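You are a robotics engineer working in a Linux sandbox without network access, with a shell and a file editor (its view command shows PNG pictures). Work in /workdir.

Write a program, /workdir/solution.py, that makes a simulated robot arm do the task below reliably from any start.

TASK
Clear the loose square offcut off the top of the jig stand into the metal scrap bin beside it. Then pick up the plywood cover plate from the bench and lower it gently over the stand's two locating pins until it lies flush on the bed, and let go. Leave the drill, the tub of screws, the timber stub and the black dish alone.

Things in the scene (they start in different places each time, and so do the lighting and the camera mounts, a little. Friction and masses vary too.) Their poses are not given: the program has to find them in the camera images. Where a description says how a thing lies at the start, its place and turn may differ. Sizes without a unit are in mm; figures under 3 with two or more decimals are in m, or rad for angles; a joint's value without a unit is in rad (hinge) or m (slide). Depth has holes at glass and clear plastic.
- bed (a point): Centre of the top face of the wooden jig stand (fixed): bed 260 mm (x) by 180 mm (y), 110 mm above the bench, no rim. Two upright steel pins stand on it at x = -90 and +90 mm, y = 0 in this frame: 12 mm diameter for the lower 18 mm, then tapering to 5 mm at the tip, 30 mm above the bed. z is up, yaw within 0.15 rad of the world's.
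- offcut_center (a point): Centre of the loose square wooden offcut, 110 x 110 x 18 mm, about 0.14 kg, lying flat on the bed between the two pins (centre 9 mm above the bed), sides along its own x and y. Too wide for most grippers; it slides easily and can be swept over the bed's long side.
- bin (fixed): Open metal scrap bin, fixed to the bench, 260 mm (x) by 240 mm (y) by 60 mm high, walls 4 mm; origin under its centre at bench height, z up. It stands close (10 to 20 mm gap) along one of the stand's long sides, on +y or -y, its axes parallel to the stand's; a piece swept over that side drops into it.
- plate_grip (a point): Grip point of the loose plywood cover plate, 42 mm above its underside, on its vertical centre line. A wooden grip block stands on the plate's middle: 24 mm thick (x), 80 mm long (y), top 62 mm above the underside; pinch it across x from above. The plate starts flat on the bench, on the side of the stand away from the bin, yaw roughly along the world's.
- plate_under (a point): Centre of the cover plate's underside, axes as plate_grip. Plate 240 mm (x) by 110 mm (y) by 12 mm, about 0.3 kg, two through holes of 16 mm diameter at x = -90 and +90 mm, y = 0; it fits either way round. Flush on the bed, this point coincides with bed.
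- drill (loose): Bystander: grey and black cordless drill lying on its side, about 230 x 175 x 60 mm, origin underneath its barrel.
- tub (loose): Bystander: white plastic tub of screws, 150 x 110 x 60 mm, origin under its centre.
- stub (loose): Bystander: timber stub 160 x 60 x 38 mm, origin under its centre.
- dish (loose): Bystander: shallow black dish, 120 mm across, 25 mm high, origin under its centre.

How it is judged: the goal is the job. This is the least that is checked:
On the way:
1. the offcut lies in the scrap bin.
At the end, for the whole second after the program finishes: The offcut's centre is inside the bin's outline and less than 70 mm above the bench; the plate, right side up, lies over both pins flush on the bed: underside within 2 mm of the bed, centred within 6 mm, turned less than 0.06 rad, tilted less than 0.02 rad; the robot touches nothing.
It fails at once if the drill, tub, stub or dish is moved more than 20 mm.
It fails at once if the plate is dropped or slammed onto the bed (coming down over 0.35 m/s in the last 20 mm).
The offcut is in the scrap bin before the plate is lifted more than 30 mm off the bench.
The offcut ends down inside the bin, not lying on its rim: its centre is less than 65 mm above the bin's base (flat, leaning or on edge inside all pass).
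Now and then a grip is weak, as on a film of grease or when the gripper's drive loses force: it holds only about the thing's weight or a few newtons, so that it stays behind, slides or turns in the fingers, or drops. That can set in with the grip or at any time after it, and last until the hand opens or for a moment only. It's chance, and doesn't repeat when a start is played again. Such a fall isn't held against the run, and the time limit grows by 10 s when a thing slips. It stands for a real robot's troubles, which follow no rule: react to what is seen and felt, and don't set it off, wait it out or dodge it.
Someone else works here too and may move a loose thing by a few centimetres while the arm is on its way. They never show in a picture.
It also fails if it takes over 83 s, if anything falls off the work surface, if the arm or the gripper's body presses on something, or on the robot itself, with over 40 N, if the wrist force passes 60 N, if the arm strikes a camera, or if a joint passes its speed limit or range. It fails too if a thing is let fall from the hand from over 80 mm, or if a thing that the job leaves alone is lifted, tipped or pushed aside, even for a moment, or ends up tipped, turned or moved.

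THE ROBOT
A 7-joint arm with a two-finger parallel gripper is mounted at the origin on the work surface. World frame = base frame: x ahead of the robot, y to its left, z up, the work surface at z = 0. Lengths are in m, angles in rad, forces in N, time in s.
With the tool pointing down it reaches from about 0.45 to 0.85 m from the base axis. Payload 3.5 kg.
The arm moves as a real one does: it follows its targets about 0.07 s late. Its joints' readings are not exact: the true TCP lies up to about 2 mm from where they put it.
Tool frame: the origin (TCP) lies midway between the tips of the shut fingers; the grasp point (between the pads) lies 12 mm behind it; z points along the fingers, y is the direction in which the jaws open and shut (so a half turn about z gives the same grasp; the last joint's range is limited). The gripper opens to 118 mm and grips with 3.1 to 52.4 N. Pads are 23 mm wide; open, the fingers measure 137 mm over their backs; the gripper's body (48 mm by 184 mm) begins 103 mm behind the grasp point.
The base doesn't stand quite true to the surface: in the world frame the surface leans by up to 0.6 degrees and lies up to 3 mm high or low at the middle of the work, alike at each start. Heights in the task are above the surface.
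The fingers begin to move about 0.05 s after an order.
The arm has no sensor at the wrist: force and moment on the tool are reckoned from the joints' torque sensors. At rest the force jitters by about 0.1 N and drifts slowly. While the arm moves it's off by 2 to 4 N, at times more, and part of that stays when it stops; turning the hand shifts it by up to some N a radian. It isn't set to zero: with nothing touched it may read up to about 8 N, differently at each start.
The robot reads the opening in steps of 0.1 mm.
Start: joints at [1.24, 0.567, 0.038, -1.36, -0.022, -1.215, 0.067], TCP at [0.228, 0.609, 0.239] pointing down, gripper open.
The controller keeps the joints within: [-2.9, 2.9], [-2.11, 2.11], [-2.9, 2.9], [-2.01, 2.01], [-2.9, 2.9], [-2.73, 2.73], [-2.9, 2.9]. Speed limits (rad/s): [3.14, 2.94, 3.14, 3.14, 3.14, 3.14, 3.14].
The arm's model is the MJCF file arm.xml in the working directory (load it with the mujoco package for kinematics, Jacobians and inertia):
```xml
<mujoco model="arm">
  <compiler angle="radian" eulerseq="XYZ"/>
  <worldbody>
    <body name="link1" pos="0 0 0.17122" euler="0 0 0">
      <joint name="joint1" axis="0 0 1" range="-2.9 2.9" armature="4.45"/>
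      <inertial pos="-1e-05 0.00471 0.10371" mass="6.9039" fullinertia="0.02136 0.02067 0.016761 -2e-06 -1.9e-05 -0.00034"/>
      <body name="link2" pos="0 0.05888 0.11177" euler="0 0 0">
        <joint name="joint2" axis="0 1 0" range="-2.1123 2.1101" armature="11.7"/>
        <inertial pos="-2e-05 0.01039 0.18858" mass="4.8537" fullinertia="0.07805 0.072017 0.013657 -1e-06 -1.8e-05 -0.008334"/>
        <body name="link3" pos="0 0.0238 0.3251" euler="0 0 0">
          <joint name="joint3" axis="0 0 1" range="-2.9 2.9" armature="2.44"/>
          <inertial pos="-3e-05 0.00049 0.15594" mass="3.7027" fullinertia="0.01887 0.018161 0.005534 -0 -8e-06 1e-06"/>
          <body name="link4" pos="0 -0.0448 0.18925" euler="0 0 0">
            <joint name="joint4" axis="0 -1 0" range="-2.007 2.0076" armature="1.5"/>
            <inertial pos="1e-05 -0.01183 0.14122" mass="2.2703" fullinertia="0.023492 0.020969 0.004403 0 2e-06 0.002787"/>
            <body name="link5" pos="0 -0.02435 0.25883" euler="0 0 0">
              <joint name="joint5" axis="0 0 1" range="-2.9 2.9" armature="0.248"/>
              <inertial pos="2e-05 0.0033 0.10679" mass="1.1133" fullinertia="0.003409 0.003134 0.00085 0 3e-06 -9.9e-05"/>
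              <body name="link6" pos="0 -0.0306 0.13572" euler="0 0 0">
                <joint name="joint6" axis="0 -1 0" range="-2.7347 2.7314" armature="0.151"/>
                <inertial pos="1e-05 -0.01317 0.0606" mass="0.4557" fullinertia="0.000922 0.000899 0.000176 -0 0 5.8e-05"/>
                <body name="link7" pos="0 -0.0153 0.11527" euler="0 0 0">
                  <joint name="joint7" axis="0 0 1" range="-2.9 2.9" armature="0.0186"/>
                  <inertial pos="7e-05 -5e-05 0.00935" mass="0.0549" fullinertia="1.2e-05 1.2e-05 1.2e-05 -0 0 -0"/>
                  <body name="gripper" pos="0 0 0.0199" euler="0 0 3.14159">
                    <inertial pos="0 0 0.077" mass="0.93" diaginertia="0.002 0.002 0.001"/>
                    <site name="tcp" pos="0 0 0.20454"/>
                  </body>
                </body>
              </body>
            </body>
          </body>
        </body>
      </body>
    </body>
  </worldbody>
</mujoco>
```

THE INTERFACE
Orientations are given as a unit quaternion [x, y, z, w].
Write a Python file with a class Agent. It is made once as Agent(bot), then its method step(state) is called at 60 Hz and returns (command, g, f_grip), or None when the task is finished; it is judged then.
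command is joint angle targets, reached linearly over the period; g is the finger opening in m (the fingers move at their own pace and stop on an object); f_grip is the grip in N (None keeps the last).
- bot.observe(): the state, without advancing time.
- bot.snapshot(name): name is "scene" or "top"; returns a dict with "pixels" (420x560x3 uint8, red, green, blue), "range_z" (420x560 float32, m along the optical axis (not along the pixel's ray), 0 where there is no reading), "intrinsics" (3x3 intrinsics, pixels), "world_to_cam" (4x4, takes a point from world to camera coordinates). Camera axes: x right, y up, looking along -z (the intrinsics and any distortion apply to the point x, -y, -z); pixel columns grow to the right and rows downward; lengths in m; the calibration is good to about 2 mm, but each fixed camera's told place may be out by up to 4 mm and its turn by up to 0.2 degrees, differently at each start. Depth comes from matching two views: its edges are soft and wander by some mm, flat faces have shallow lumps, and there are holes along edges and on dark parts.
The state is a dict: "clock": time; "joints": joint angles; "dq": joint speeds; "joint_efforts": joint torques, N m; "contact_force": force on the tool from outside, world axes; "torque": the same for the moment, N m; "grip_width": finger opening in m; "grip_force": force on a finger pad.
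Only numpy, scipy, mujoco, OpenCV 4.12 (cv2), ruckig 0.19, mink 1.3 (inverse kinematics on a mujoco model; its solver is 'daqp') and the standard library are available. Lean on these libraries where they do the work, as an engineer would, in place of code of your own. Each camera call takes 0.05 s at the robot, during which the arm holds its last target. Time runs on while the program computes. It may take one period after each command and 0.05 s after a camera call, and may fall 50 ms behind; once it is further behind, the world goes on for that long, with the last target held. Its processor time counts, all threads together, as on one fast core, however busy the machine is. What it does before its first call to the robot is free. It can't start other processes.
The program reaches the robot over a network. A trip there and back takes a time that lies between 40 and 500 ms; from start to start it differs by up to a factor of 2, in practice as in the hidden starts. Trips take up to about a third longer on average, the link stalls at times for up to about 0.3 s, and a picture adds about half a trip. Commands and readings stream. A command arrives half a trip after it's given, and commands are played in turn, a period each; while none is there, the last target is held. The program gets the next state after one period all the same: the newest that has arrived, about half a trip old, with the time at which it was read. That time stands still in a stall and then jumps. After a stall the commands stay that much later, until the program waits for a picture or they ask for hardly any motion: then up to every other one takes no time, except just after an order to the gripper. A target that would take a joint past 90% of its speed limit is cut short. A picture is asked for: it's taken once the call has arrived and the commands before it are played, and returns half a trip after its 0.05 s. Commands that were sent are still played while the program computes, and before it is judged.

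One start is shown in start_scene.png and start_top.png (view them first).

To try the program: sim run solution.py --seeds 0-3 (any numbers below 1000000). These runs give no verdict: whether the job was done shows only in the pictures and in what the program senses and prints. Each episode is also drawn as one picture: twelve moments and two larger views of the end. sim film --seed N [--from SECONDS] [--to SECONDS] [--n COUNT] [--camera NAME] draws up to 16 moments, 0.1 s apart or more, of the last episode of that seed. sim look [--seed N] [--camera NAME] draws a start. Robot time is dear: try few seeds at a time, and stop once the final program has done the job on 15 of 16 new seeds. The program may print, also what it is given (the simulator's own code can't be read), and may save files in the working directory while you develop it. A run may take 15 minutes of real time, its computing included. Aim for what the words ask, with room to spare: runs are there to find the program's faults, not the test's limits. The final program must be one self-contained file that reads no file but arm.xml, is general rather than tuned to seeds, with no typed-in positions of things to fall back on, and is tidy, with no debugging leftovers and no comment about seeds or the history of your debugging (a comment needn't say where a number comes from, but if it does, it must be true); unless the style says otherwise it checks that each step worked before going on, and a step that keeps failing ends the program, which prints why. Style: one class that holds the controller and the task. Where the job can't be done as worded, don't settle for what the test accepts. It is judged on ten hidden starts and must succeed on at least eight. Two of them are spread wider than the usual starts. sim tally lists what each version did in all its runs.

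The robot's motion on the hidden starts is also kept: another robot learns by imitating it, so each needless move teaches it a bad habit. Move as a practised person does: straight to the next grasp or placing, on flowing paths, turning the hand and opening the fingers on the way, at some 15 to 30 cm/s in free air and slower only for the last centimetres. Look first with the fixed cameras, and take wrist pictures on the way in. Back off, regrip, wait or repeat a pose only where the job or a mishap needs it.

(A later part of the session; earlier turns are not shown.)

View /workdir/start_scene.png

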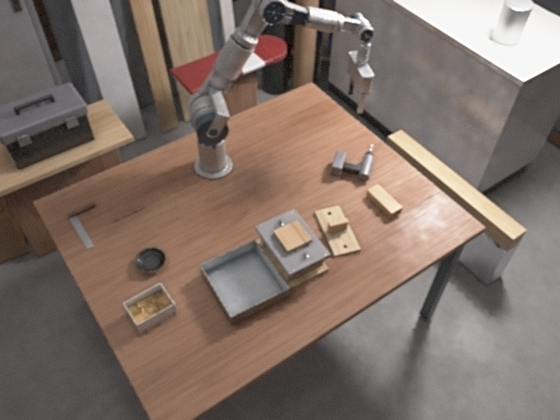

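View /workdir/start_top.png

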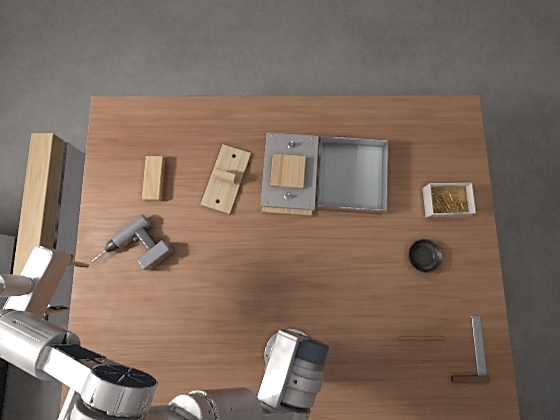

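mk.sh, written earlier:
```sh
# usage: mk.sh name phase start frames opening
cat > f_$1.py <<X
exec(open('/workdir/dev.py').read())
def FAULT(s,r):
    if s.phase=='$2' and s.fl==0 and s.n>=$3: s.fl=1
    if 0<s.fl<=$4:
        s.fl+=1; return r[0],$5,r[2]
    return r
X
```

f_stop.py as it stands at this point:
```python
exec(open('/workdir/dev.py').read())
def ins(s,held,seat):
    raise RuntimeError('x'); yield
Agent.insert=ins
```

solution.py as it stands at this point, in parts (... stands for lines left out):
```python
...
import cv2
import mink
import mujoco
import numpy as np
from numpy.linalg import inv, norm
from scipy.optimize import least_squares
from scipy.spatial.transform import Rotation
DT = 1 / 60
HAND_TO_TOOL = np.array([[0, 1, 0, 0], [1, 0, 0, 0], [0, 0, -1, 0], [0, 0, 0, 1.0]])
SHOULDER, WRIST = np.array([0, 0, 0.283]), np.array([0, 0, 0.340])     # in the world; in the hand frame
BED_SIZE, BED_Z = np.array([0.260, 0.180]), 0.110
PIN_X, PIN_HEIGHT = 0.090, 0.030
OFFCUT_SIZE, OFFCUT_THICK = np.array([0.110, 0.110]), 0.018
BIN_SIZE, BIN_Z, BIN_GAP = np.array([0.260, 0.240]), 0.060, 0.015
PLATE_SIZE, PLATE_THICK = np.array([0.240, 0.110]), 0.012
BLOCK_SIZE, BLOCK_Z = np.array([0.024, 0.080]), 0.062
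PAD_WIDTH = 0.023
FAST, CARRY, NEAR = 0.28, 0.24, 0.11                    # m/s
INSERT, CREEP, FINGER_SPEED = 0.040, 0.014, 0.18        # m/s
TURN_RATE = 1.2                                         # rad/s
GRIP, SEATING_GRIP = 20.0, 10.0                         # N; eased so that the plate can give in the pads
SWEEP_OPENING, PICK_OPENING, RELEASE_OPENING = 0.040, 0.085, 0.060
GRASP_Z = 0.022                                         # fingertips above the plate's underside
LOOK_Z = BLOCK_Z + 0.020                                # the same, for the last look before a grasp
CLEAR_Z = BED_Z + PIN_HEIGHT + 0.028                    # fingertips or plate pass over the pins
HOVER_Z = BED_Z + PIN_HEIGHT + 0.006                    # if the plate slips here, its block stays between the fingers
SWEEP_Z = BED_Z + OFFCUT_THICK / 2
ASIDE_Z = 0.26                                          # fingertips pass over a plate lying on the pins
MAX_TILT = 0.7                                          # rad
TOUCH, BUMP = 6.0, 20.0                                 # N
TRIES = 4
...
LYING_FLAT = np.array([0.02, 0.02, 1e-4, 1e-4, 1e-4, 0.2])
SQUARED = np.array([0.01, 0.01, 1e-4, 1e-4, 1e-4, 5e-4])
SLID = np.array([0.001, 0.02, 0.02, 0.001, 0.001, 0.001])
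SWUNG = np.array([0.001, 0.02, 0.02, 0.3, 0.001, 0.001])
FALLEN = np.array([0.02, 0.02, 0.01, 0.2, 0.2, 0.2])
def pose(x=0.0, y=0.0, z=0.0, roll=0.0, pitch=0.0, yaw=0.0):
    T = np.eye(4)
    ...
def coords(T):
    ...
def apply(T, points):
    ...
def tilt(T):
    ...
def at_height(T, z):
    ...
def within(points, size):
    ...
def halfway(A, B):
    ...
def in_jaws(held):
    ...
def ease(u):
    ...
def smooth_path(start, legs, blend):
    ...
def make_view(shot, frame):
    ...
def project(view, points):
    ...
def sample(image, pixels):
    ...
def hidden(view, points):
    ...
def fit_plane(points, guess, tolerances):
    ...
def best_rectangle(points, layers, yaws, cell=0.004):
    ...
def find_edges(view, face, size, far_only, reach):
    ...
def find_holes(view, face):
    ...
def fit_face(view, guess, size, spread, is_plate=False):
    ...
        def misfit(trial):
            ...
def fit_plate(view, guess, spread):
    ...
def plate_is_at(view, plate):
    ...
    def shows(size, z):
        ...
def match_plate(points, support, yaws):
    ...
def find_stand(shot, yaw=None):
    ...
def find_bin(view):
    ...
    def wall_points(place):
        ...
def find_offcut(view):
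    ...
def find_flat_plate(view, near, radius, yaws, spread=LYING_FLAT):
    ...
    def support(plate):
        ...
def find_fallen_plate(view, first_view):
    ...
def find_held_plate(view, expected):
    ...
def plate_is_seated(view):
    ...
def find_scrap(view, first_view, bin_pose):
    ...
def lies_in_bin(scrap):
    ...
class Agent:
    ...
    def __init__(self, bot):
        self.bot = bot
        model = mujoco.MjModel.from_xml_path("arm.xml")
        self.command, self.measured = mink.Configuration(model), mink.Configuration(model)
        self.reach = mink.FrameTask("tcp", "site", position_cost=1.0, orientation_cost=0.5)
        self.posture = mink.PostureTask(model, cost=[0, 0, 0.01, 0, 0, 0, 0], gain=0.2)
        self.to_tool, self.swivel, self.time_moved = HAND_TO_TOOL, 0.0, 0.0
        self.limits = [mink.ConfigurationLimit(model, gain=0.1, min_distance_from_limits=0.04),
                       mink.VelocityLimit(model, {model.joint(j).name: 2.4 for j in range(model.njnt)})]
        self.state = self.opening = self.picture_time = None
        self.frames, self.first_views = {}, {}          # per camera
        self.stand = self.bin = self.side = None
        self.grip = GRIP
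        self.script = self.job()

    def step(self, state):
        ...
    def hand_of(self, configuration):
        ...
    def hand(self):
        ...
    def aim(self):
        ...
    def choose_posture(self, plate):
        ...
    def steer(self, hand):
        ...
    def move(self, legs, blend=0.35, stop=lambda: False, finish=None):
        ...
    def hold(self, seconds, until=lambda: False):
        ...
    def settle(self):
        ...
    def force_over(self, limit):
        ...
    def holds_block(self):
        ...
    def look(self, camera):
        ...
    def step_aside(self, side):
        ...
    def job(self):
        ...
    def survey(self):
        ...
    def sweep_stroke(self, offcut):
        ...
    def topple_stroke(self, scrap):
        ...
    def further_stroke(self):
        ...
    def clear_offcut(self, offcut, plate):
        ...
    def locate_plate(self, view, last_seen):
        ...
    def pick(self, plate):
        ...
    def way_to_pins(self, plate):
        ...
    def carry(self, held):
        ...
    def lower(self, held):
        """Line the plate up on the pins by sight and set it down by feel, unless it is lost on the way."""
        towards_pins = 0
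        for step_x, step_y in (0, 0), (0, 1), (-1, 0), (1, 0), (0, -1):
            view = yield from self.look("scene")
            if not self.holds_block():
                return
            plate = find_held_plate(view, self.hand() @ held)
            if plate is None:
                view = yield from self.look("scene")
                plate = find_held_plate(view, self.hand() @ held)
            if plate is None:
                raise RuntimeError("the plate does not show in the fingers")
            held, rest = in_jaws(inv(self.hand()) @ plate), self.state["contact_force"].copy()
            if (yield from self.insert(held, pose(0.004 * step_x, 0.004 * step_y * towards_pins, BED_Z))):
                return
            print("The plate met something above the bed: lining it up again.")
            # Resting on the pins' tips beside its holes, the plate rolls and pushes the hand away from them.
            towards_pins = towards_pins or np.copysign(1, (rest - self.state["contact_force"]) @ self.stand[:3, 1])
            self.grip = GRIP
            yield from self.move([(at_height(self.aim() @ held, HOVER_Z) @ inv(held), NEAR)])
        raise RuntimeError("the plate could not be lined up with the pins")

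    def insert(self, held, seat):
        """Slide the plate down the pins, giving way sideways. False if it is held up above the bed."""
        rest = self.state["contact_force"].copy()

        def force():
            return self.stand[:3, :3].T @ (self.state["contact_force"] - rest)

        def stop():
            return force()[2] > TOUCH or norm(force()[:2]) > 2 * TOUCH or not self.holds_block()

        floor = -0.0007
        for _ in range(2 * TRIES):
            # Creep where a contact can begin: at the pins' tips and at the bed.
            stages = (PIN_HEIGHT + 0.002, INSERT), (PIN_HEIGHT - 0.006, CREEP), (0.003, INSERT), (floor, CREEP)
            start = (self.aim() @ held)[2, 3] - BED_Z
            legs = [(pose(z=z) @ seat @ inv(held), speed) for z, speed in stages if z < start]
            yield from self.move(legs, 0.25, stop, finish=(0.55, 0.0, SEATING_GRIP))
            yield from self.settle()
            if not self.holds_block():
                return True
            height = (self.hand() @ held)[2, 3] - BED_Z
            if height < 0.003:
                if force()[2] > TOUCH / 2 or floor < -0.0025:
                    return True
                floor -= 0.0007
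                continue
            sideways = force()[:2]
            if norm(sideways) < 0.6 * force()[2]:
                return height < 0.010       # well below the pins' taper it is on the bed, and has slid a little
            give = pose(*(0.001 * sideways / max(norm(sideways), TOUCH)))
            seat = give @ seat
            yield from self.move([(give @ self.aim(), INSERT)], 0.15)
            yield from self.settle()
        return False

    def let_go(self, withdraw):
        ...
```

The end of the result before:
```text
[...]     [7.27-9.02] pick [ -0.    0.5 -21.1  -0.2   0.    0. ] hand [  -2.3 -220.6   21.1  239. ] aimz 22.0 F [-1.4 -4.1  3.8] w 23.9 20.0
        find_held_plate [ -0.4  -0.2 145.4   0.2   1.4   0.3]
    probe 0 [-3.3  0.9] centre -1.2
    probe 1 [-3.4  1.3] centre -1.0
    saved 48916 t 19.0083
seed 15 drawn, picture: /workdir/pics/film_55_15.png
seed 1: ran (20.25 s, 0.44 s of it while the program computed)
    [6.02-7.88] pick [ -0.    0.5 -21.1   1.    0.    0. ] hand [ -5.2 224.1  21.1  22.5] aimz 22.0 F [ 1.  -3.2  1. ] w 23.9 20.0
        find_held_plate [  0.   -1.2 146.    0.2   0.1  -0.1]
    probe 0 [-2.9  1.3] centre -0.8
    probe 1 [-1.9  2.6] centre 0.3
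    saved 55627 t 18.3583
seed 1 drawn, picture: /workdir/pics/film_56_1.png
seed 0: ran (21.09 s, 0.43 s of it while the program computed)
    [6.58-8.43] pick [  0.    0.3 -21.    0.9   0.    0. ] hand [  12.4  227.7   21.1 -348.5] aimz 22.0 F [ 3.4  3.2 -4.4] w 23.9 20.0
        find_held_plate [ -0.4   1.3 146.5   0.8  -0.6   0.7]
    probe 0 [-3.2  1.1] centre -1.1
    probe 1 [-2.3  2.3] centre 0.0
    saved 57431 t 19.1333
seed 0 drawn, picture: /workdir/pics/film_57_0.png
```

```bash
cd /workdir; for v in "y 0,-.008" "x .007,0"; do set -- $v; cat > f_miss$1.py <<E
exec(open('/workdir/dev.py').read())
_i=Agent.insert
def ins(s,held,seat): return (yield from _i(s,held,ns['pose']($2)@seat))
Agent.insert=ins
E
done; (sim run f_missy.py --seeds 204; sim run f_missy.py --seeds 102;sim run f_missx.py --seeds 12) | grep -vE "flat_plate|offcut \[|scrap|drawn|offcut None"
```

```text
seed 204: ran (18.42 s, 0.38 s of it while the program computed)
  peaks (forces smoothed over 0.04 s; joint_speed as a share of its limit): {'wrist_N': 34.27, 'joint_speed': 0.22}
  printed:
    [0.00-6.26] clear_offcut  hand [  27.6 -222.5   83.9 -315. ] aimz 82.0 F [ 0.6  1.2 -1.3] w 85.1 0.0
    [6.26-7.98] pick [ -0.    0.4 -20.9   0.4   0.    0. ] hand [  28.9 -223.5   20.9 -315.7] aimz 22.0 F [ 0.3 -2.   0. ] w 23.9 20.0
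    [7.98-10.22] carry True hand [  0.6   1.2 178.1   1. ] aimz 166.9 F [ 0.1 -0.3 -3.6] w 23.9 20.0
        find_held_plate [  0.4   1.7 146.2   0.2  -0.3   0.8]
    [10.69-11.93] insert False hand [  0.1 -10.6 159.    0. ] aimz 155.1 F [-7.5 -3.8 31.8] w 23.9 20.0
    The plate met something above the bed: lining it up again.
        find_held_plate [ -0.7  -9.2 144.2  -2.3   1.6   0.6]
    [12.82-15.72] insert True hand [ -0.5  -2.5 130.8   0.6] aimz 130.2 F [-3.6  8.2  5.1] w 23.9 10.0
    [15.72-16.59] let_go None hand [ -3.7  -4.5 168.5   1.7] aimz 200.2 F [-1.5 -0.5 -3.3] w 60.0 0.0
        plate_is_seated True
    Done: the offcut is in the bin and the plate lies on the bed, over its pins.
    saved 57054 t 16.65
1 run
seed 102: ran (17.93 s, 0.34 s of it while the program computed)
  peaks (forces smoothed over 0.04 s; joint_speed as a share of its limit): {'wrist_N': 31.08, 'joint_speed': 0.44}
  printed:
    [0.00-5.86] clear_offcut  hand [   9.4  223.3   82.9 -110.6] aimz 82.0 F [ 2.7 -3.4  2. ] w 85.1 0.0
    [5.86-7.72] pick [  0.    1.  -21.3   1.9   0.    0. ] hand [  11.7  223.    21.3 -110.8] aimz 22.0 F [ 3.2 -2.2  1.5] w 23.9 20.0
    [7.72-9.97] carry True hand [ -0.2   2.7 185.6  -2.1] aimz 167.3 F [ 1.8 -0.6 -4.2] w 23.9 20.0
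        find_held_plate [  0.2  -0.1 146.4   0.2  -0.4   1.1]
    [10.52-11.93] insert False hand [ -0.2  -9.8 155.4   2.4] aimz 154.2 F [-2.5 -6.  30.7] w 23.9 20.0
    The plate met something above the bed: lining it up again.
        find_held_plate [ -1.8  -8.9 144.9  -0.5   0.6  -2.1]
    [12.97-15.07] insert True hand [  0.8  -2.4 130.4   0.9] aimz 130.6 F [0.3 3.4 2.5] w 23.9 10.0
    [15.07-15.94] let_go None hand [ -1.2  -9.9 155.8 -13.2] aimz 200.6 F [ 2.8 -1.  -2.8] w 60.0 0.0
        plate_is_seated True
    Done: the offcut is in the bin and the plate lies on the bed, over its pins.
    saved 44225 t 15.975
1 run
seed 12: stopped at 14.28 s: the force at the wrist passed 60 N (14.28 s, 0.42 s of it while the program computed)
  peaks (forces smoothed over 0.04 s; joint_speed as a share of its limit): {'wrist_N': 63.56, 'joint_speed': 0.49}
  printed:
    [0.00-5.83] clear_offcut  hand [ -5.9 221.1  82.4  23. ] aimz 82.0 F [ 1.6  2.2 -1.1] w 85.1 0.0
    [5.83-7.71] pick [  0.    0.9 -21.3   2.    0.    0. ] hand [ -3.1 221.2  21.3  23.7] aimz 22.0 F [1.9 4.1 1.1] w 23.9 20.0
    [7.71-9.97] carry True hand [ -0.6  -0.4 183.7  -1.2] aimz 167.3 F [ 0.5  4.3 -3.2] w 23.9 20.0
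        find_held_plate [ -0.5  -0.8 146.4  -0.7  -0.3  -0.1]
    [10.50-11.87] insert False hand [  8.   -0.1 157.    3.9] aimz 154.6 F [-5.8  4.3 36.7] w 23.9 20.0
    The plate met something above the bed: lining it up again.
        find_held_plate [  6.3  -2.  145.6  -0.9  -0.3  -2.6]
1 run
```

```bash
cd /workdir; python - <<'E'
s=open('solution.py').read()
def R(a,b):
    global s
    assert s.count(a)==1,(s.count(a),a); s=s.replace(a,b)
R('''            if (yield from self.insert(held, pose(0.004 * step_x, 0.004 * step_y * towards_pins, BED_Z))):
''','''            seat = pose(0.004 * step_x, 0.004 * step_y * towards_pins, BED_Z)
            if (yield from self.insert(held, seat, tip_speed=CREEP / 5 if towards_pins else CREEP)):
''')
R('''            self.grip = GRIP
            yield from self.move([(at_height''','''            plate = self.hand() @ held
            if -0.012 < plate[2, 3] - BED_Z - PIN_HEIGHT < 0:       # the tips have pushed it up in the pads
                held = inv(self.hand()) @ at_height(plate, BED_Z + PIN_HEIGHT)
            self.grip = GRIP
            yield from self.move([(at_height''')
R("def insert(self, held, seat):","def insert(self, held, seat, tip_speed):")
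R("(PIN_HEIGHT - 0.006, CREEP)","(PIN_HEIGHT - 0.006, tip_speed)")
open('solution.py','w').write(s)
E
sed -i 's/def ins(s,held,seat):/def ins(s,held,seat,**k):/; s/@seat))/@seat,**k))/' f_missx.py; sim run f_missx.py --seeds 12 | grep -vE "flat_plate|offcut \[|scrap|drawn|offcut None"
```

```text
seed 12: ran (22.51 s, 0.4 s of it while the program computed)
  peaks (forces smoothed over 0.04 s; joint_speed as a share of its limit): {'wrist_N': 11.19, 'joint_speed': 0.49}
  printed:
    [0.00-5.83] clear_offcut  hand [ -5.9 221.2  82.4  23.1] aimz 82.0 F [ 1.5  2.1 -1. ] w 85.1 0.0
    [5.83-7.72] pick [  0.    0.8 -21.2   1.9   0.    0. ] hand [ -3.2 221.3  21.2  23.8] aimz 22.0 F [2.1 4.3 1.4] w 23.9 20.0
    [7.72-9.98] carry True hand [ -0.7  -0.1 183.4  -0.9] aimz 167.2 F [ 0.1  4.4 -3.4] w 23.9 20.0
        find_held_plate [ -0.6  -0.6 146.2  -0.5  -0.    0.1]
    [10.51-11.82] insert False hand [  8.6   0.4 156.3   2.4] aimz 155.3 F [-1.3  3.7  6.4] w 23.9 20.0
    The plate met something above the bed: lining it up again.
        find_held_plate [  8.1  -2.3 145.5  -0.3  -0.2  -3.4]
    [12.73-14.62] insert False hand [  6.6   5.8 154.9   2.4] aimz 154.9 F [-0.1  5.2  6. ] w 23.9 20.0
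    The plate met something above the bed: lining it up again.
        find_held_plate [   5.2    0.2  141.4 -171.9   -0.6   -4.2]
    [15.56-19.67] insert True hand [  1.6  -0.2 130.8   0.1] aimz 131.5 F [-9.   8.8  2. ] w 24.0 10.0
    [19.67-20.52] let_go None hand [  4.4  -8.4 152.   -9.2] aimz 200.5 F [ 2.6  5.9 -3.3] w 60.0 0.0
        plate_is_seated True
    Done: the offcut is in the bin and the plate lies on the bed, over its pins.
    saved 44679 t 20.5917
1 run
```

```bash
cd /workdir; sim run solution.py --seeds 300-307 | grep -v drawn | grep -v printed; sim run solution.py --seeds 308-315 | grep -v drawn | grep -v printed; python - <<'E'
import cv2,glob,numpy as np
ims=[]
for s in range(300,316):
    im=cv2.imread(glob.glob(f'/workdir/pics/film_*_{s}.png')[-1])[675:,600:][150:370,130:450]
    im=cv2.resize(im,None,fx=1.5,fy=1.5,interpolation=cv2.INTER_CUBIC);cv2.putText(im,str(s),(5,20),0,.7,(0,255,255),2);ims.append(im)
cv2.imwrite('/workdir/z.png',np.vstack([np.hstack(ims[i:i+4]) for i in range(0,16,4)]))
E
```

View /workdir/z.png

```text
seed 300: ran (16.38 s, 0.46 s of it while the program computed)
  peaks (forces smoothed over 0.04 s; joint_speed as a share of its limit): {'wrist_N': 7.81, 'joint_speed': 0.21}
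    Done: the offcut is in the bin and the plate lies on the bed, over its pins.
seed 301: ran (14.95 s, 0.3 s of it while the program computed)
  peaks (forces smoothed over 0.04 s; joint_speed as a share of its limit): {'wrist_N': 14.45, 'joint_speed': 0.42}
    Done: the offcut is in the bin and the plate lies on the bed, over its pins.
seed 302: ran (15.22 s, 0.35 s of it while the program computed)
  peaks (forces smoothed over 0.04 s; joint_speed as a share of its limit): {'wrist_N': 10.34, 'joint_speed': 0.36}
    Done: the offcut is in the bin and the plate lies on the bed, over its pins.
seed 303: ran (14.47 s, 0.31 s of it while the program computed)
  peaks (forces smoothed over 0.04 s; joint_speed as a share of its limit): {'wrist_N': 5.01, 'joint_speed': 0.22}
    Done: the offcut is in the bin and the plate lies on the bed, over its pins.
seed 304: ran (17.17 s, 0.39 s of it while the program computed)
  peaks (forces smoothed over 0.04 s; joint_speed as a share of its limit): {'wrist_N': 4.94, 'joint_speed': 0.23}
    Done: the offcut is in the bin and the plate lies on the bed, over its pins.
seed 305: ran (16.25 s, 0.41 s of it while the program computed)
  peaks (forces smoothed over 0.04 s; joint_speed as a share of its limit): {'wrist_N': 5.79, 'joint_speed': 0.2}
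    Done: the offcut is in the bin and the plate lies on the bed, over its pins.
seed 306: ran (17.73 s, 0.53 s of it while the program computed)
  peaks (forces smoothed over 0.04 s; joint_speed as a share of its limit): {'wrist_N': 10.01, 'joint_speed': 0.26}
    Done: the offcut is in the bin and the plate lies on the bed, over its pins.
seed 307: ran (15.17 s, 0.44 s of it while the program computed)
  peaks (forces smoothed over 0.04 s; joint_speed as a share of its limit): {'wrist_N': 17.33, 'joint_speed': 0.36}
    Done: the offcut is in the bin and the plate lies on the bed, over its pins.
8 run
seed 308: ran (17.06 s, 0.42 s of it while the program computed)
  peaks (forces smoothed over 0.04 s; joint_speed as a share of its limit): {'wrist_N': 9.55, 'joint_speed': 0.22}
    Done: the offcut is in the bin and the plate lies on the bed, over its pins.
seed 309: ran (16.07 s, 0.38 s of it while the program computed)
  peaks (forces smoothed over 0.04 s; joint_speed as a share of its limit): {'wrist_N': 14.59, 'joint_speed': 0.25}
    Done: the offcut is in the bin and the plate lies on the bed, over its pins.
seed 310: ran (15.72 s, 0.49 s of it while the program computed)
  peaks (forces smoothed over 0.04 s; joint_speed as a share of its limit): {'wrist_N': 11.18, 'joint_speed': 0.26}
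    Done: the offcut is in the bin and the plate lies on the bed, over its pins.
seed 311: ran (16.91 s, 0.35 s of it while the program computed)
  peaks (forces smoothed over 0.04 s; joint_speed as a share of its limit): {'wrist_N': 8.93, 'joint_speed': 0.27}
    Done: the offcut is in the bin and the plate lies on the bed, over its pins.
seed 312: ran (15.17 s, 0.34 s of it while the program computed)
  peaks (forces smoothed over 0.04 s; joint_speed as a share of its limit): {'wrist_N': 4.55, 'joint_speed': 0.39}
    Done: the offcut is in the bin and the plate lies on the bed, over its pins.
seed 313: ran (16.61 s, 0.38 s of it while the program computed)
  peaks (forces smoothed over 0.04 s; joint_speed as a share of its limit): {'wrist_N': 5.72, 'joint_speed': 0.21}
    Done: the offcut is in the bin and the plate lies on the bed, over its pins.
seed 314: ran (16.05 s, 0.35 s of it while the program computed)
  peaks (forces smoothed over 0.04 s; joint_speed as a share of its limit): {'wrist_N': 3.67, 'joint_speed': 0.34}
    Done: the offcut is in the bin and the plate lies on the bed, over its pins.
seed 315: ran (15.82 s, 0.33 s of it while the program computed)
  peaks (forces smoothed over 0.04 s; joint_speed as a share of its limit): {'wrist_N': 4.57, 'joint_speed': 0.33}
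    Done: the offcut is in the bin and the plate lies on the bed, over its pins.
8 run
```

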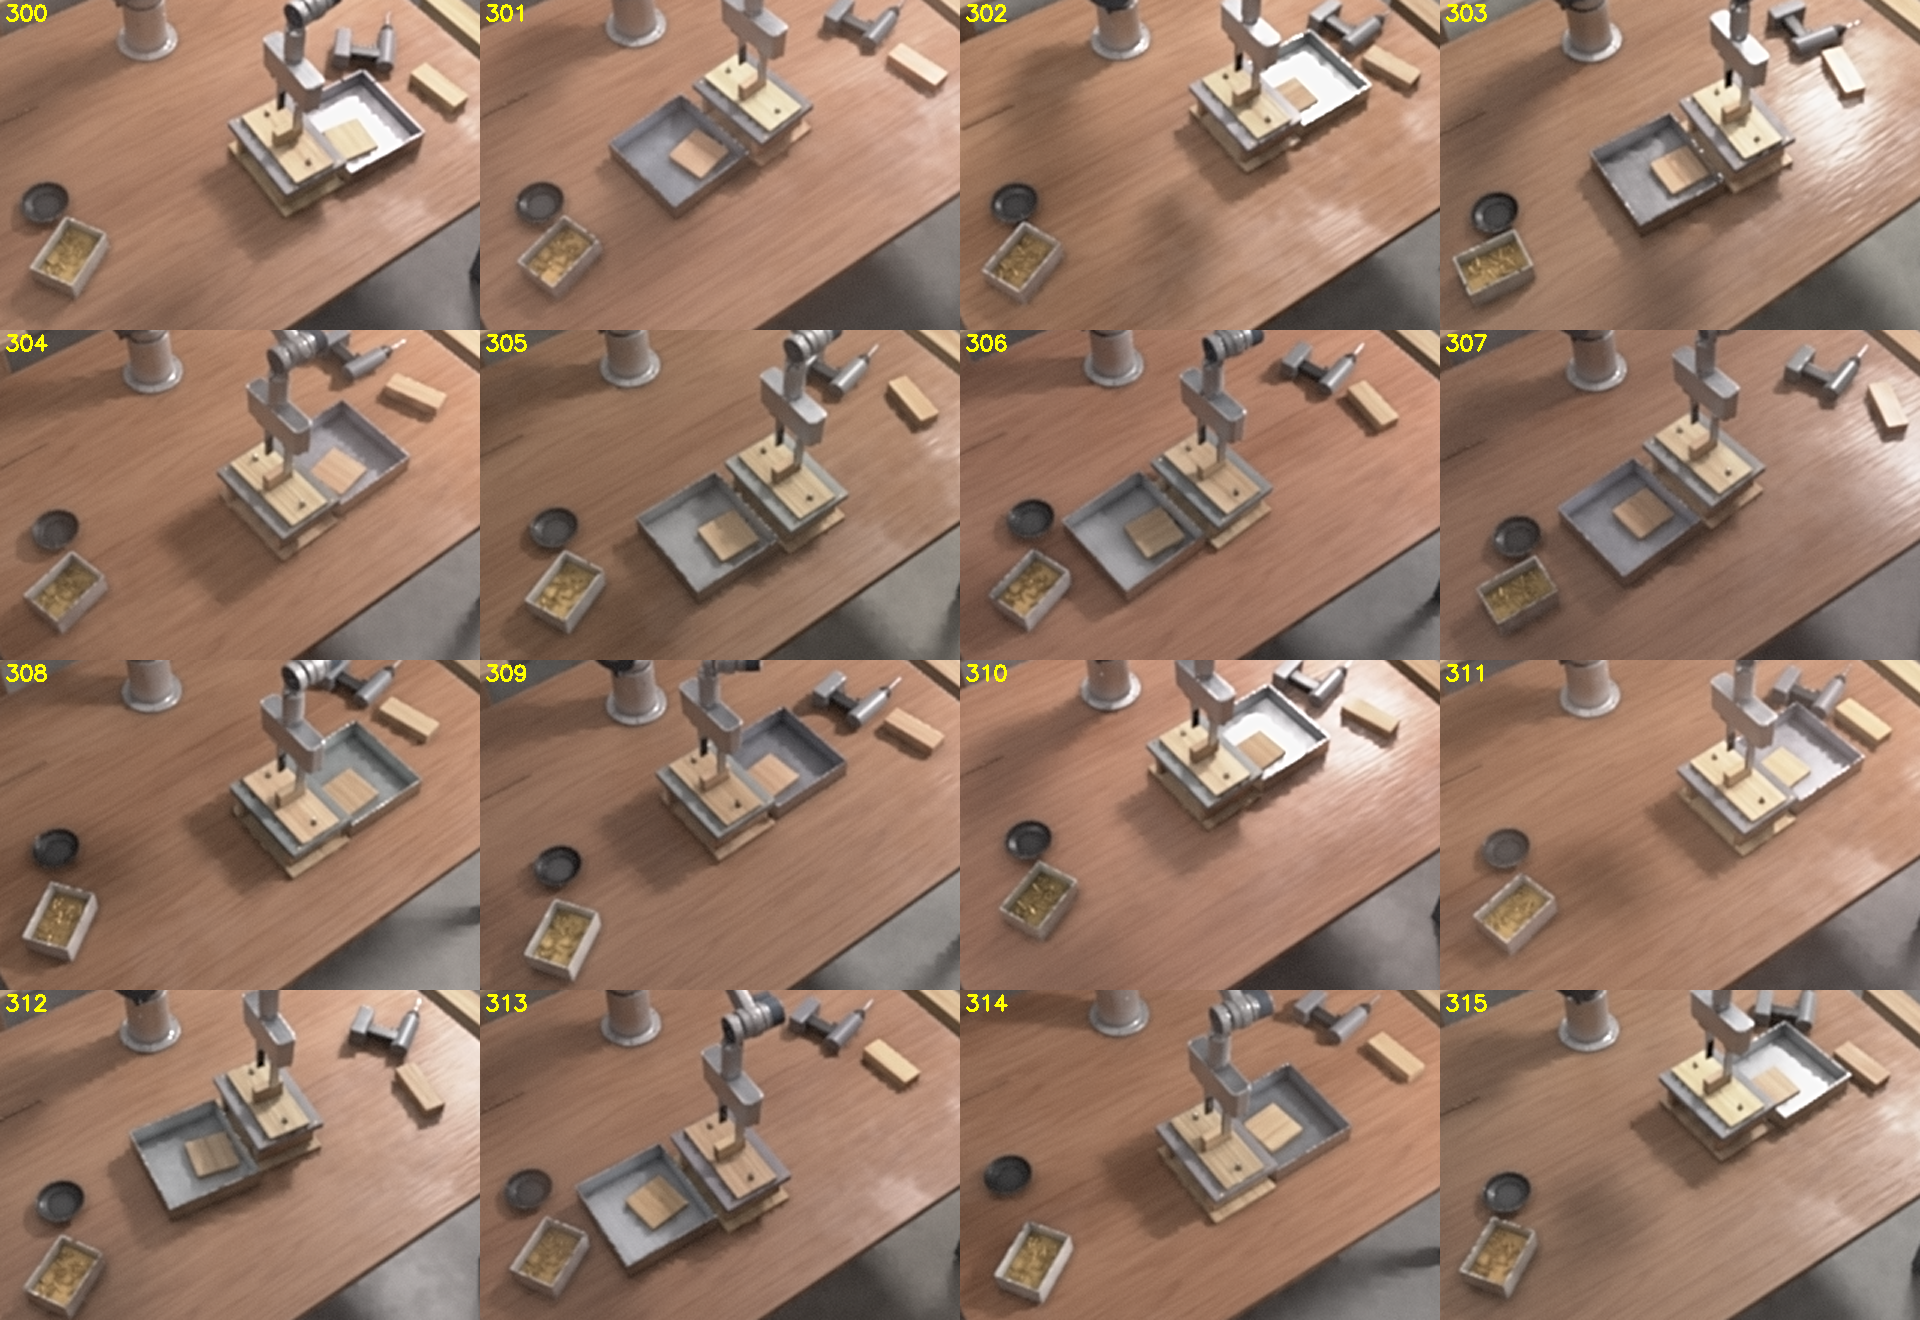

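```bash
cd /workdir; mkdir -p dev; mv a[0-9].py an.py t1.py viz.py grab.py push*.py probe.py dev.py f_*.py ik.py mk.sh o.txt z.png fail204.png top?.png scene?.png data dev/; rm -rf __pycache__; ls; python - <<'E'
import re
s=open('solution.py').read()
print([n for n in set(re.findall(r'def (\w+)',s))|set(re.findall(r'\b[A-Z][A-Z_]{2,}\b',s)) if len(re.findall(r'\b'+n+r'\b',s))<2], len(s.splitlines()), re.findall(r'(?i)seed|debug|pickle',s))
E
sim tally | tail -30
```

```text
arm.xml
dev
pics
solution.py
start_scene.png
start_top.png
['TCP', 'MORPH_OPEN', 'INTER_LINEAR', '__init__', 'BORDER_CONSTANT', 'step', 'BORDER_REPLICATE'] 747 []
versions 1-9: 27 runs
version 10, f_pins.py: 1 runs, on seeds 16; peak wrist force 38 N, highest fall 40 mm, largest shift of a thing to be left alone 0 mm
version 11, f_ins.py: 2 runs, on seeds 17-18; peak wrist force 45 N, highest fall 34 mm, largest shift of a thing to be left alone 0 mm
version 12, f_miss.py: 1 runs, on seeds 18; peak wrist force 30 N, highest fall 26 mm, largest shift of a thing to be left alone 0 mm
version 13, f_slow.py: 2 runs, on seeds 11-12; peak wrist force 8 N, highest fall 25 mm, largest shift of a thing to be left alone 0 mm
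version 14, solution.py: 8 runs, on seeds 100-107; peak wrist force 28 N, highest fall 40 mm, largest shift of a thing to be left alone 0 mm
version 15, solution.py: 9 runs, on seeds 102,200-207; peak wrist force 44 N, highest fall 35 mm, largest shift of a thing to be left alone 0 mm
version 16, f_stop.py: 1 runs, on seeds 204; peak wrist force 4 N, highest fall 38 mm, largest shift of a thing to be left alone 0 mm
version 17, probe.py: 6 runs, on seeds 0-1,6,11,15,204; peak wrist force 13 N, highest fall 39 mm, largest shift of a thing to be left alone 0 mm
version 18, f_missy.py: 2 runs, on seeds 102,204; peak wrist force 34 N, highest fall 40 mm, largest shift of a thing to be left alone 0 mm
version 19, f_missx.py: 1 runs, on seeds 12; peak wrist force 64 N, highest fall 38 mm, largest shift of a thing to be left alone 0 mm
version 20, f_missx.py: 1 runs, on seeds 12; peak wrist force 11 N, highest fall 31 mm, largest shift of a thing to be left alone 0 mm
version 21, solution.py as it stands: 16 runs, on seeds 300-315; peak wrist force 17 N, highest fall 40 mm, largest shift of a thing to be left alone 0 mm
```

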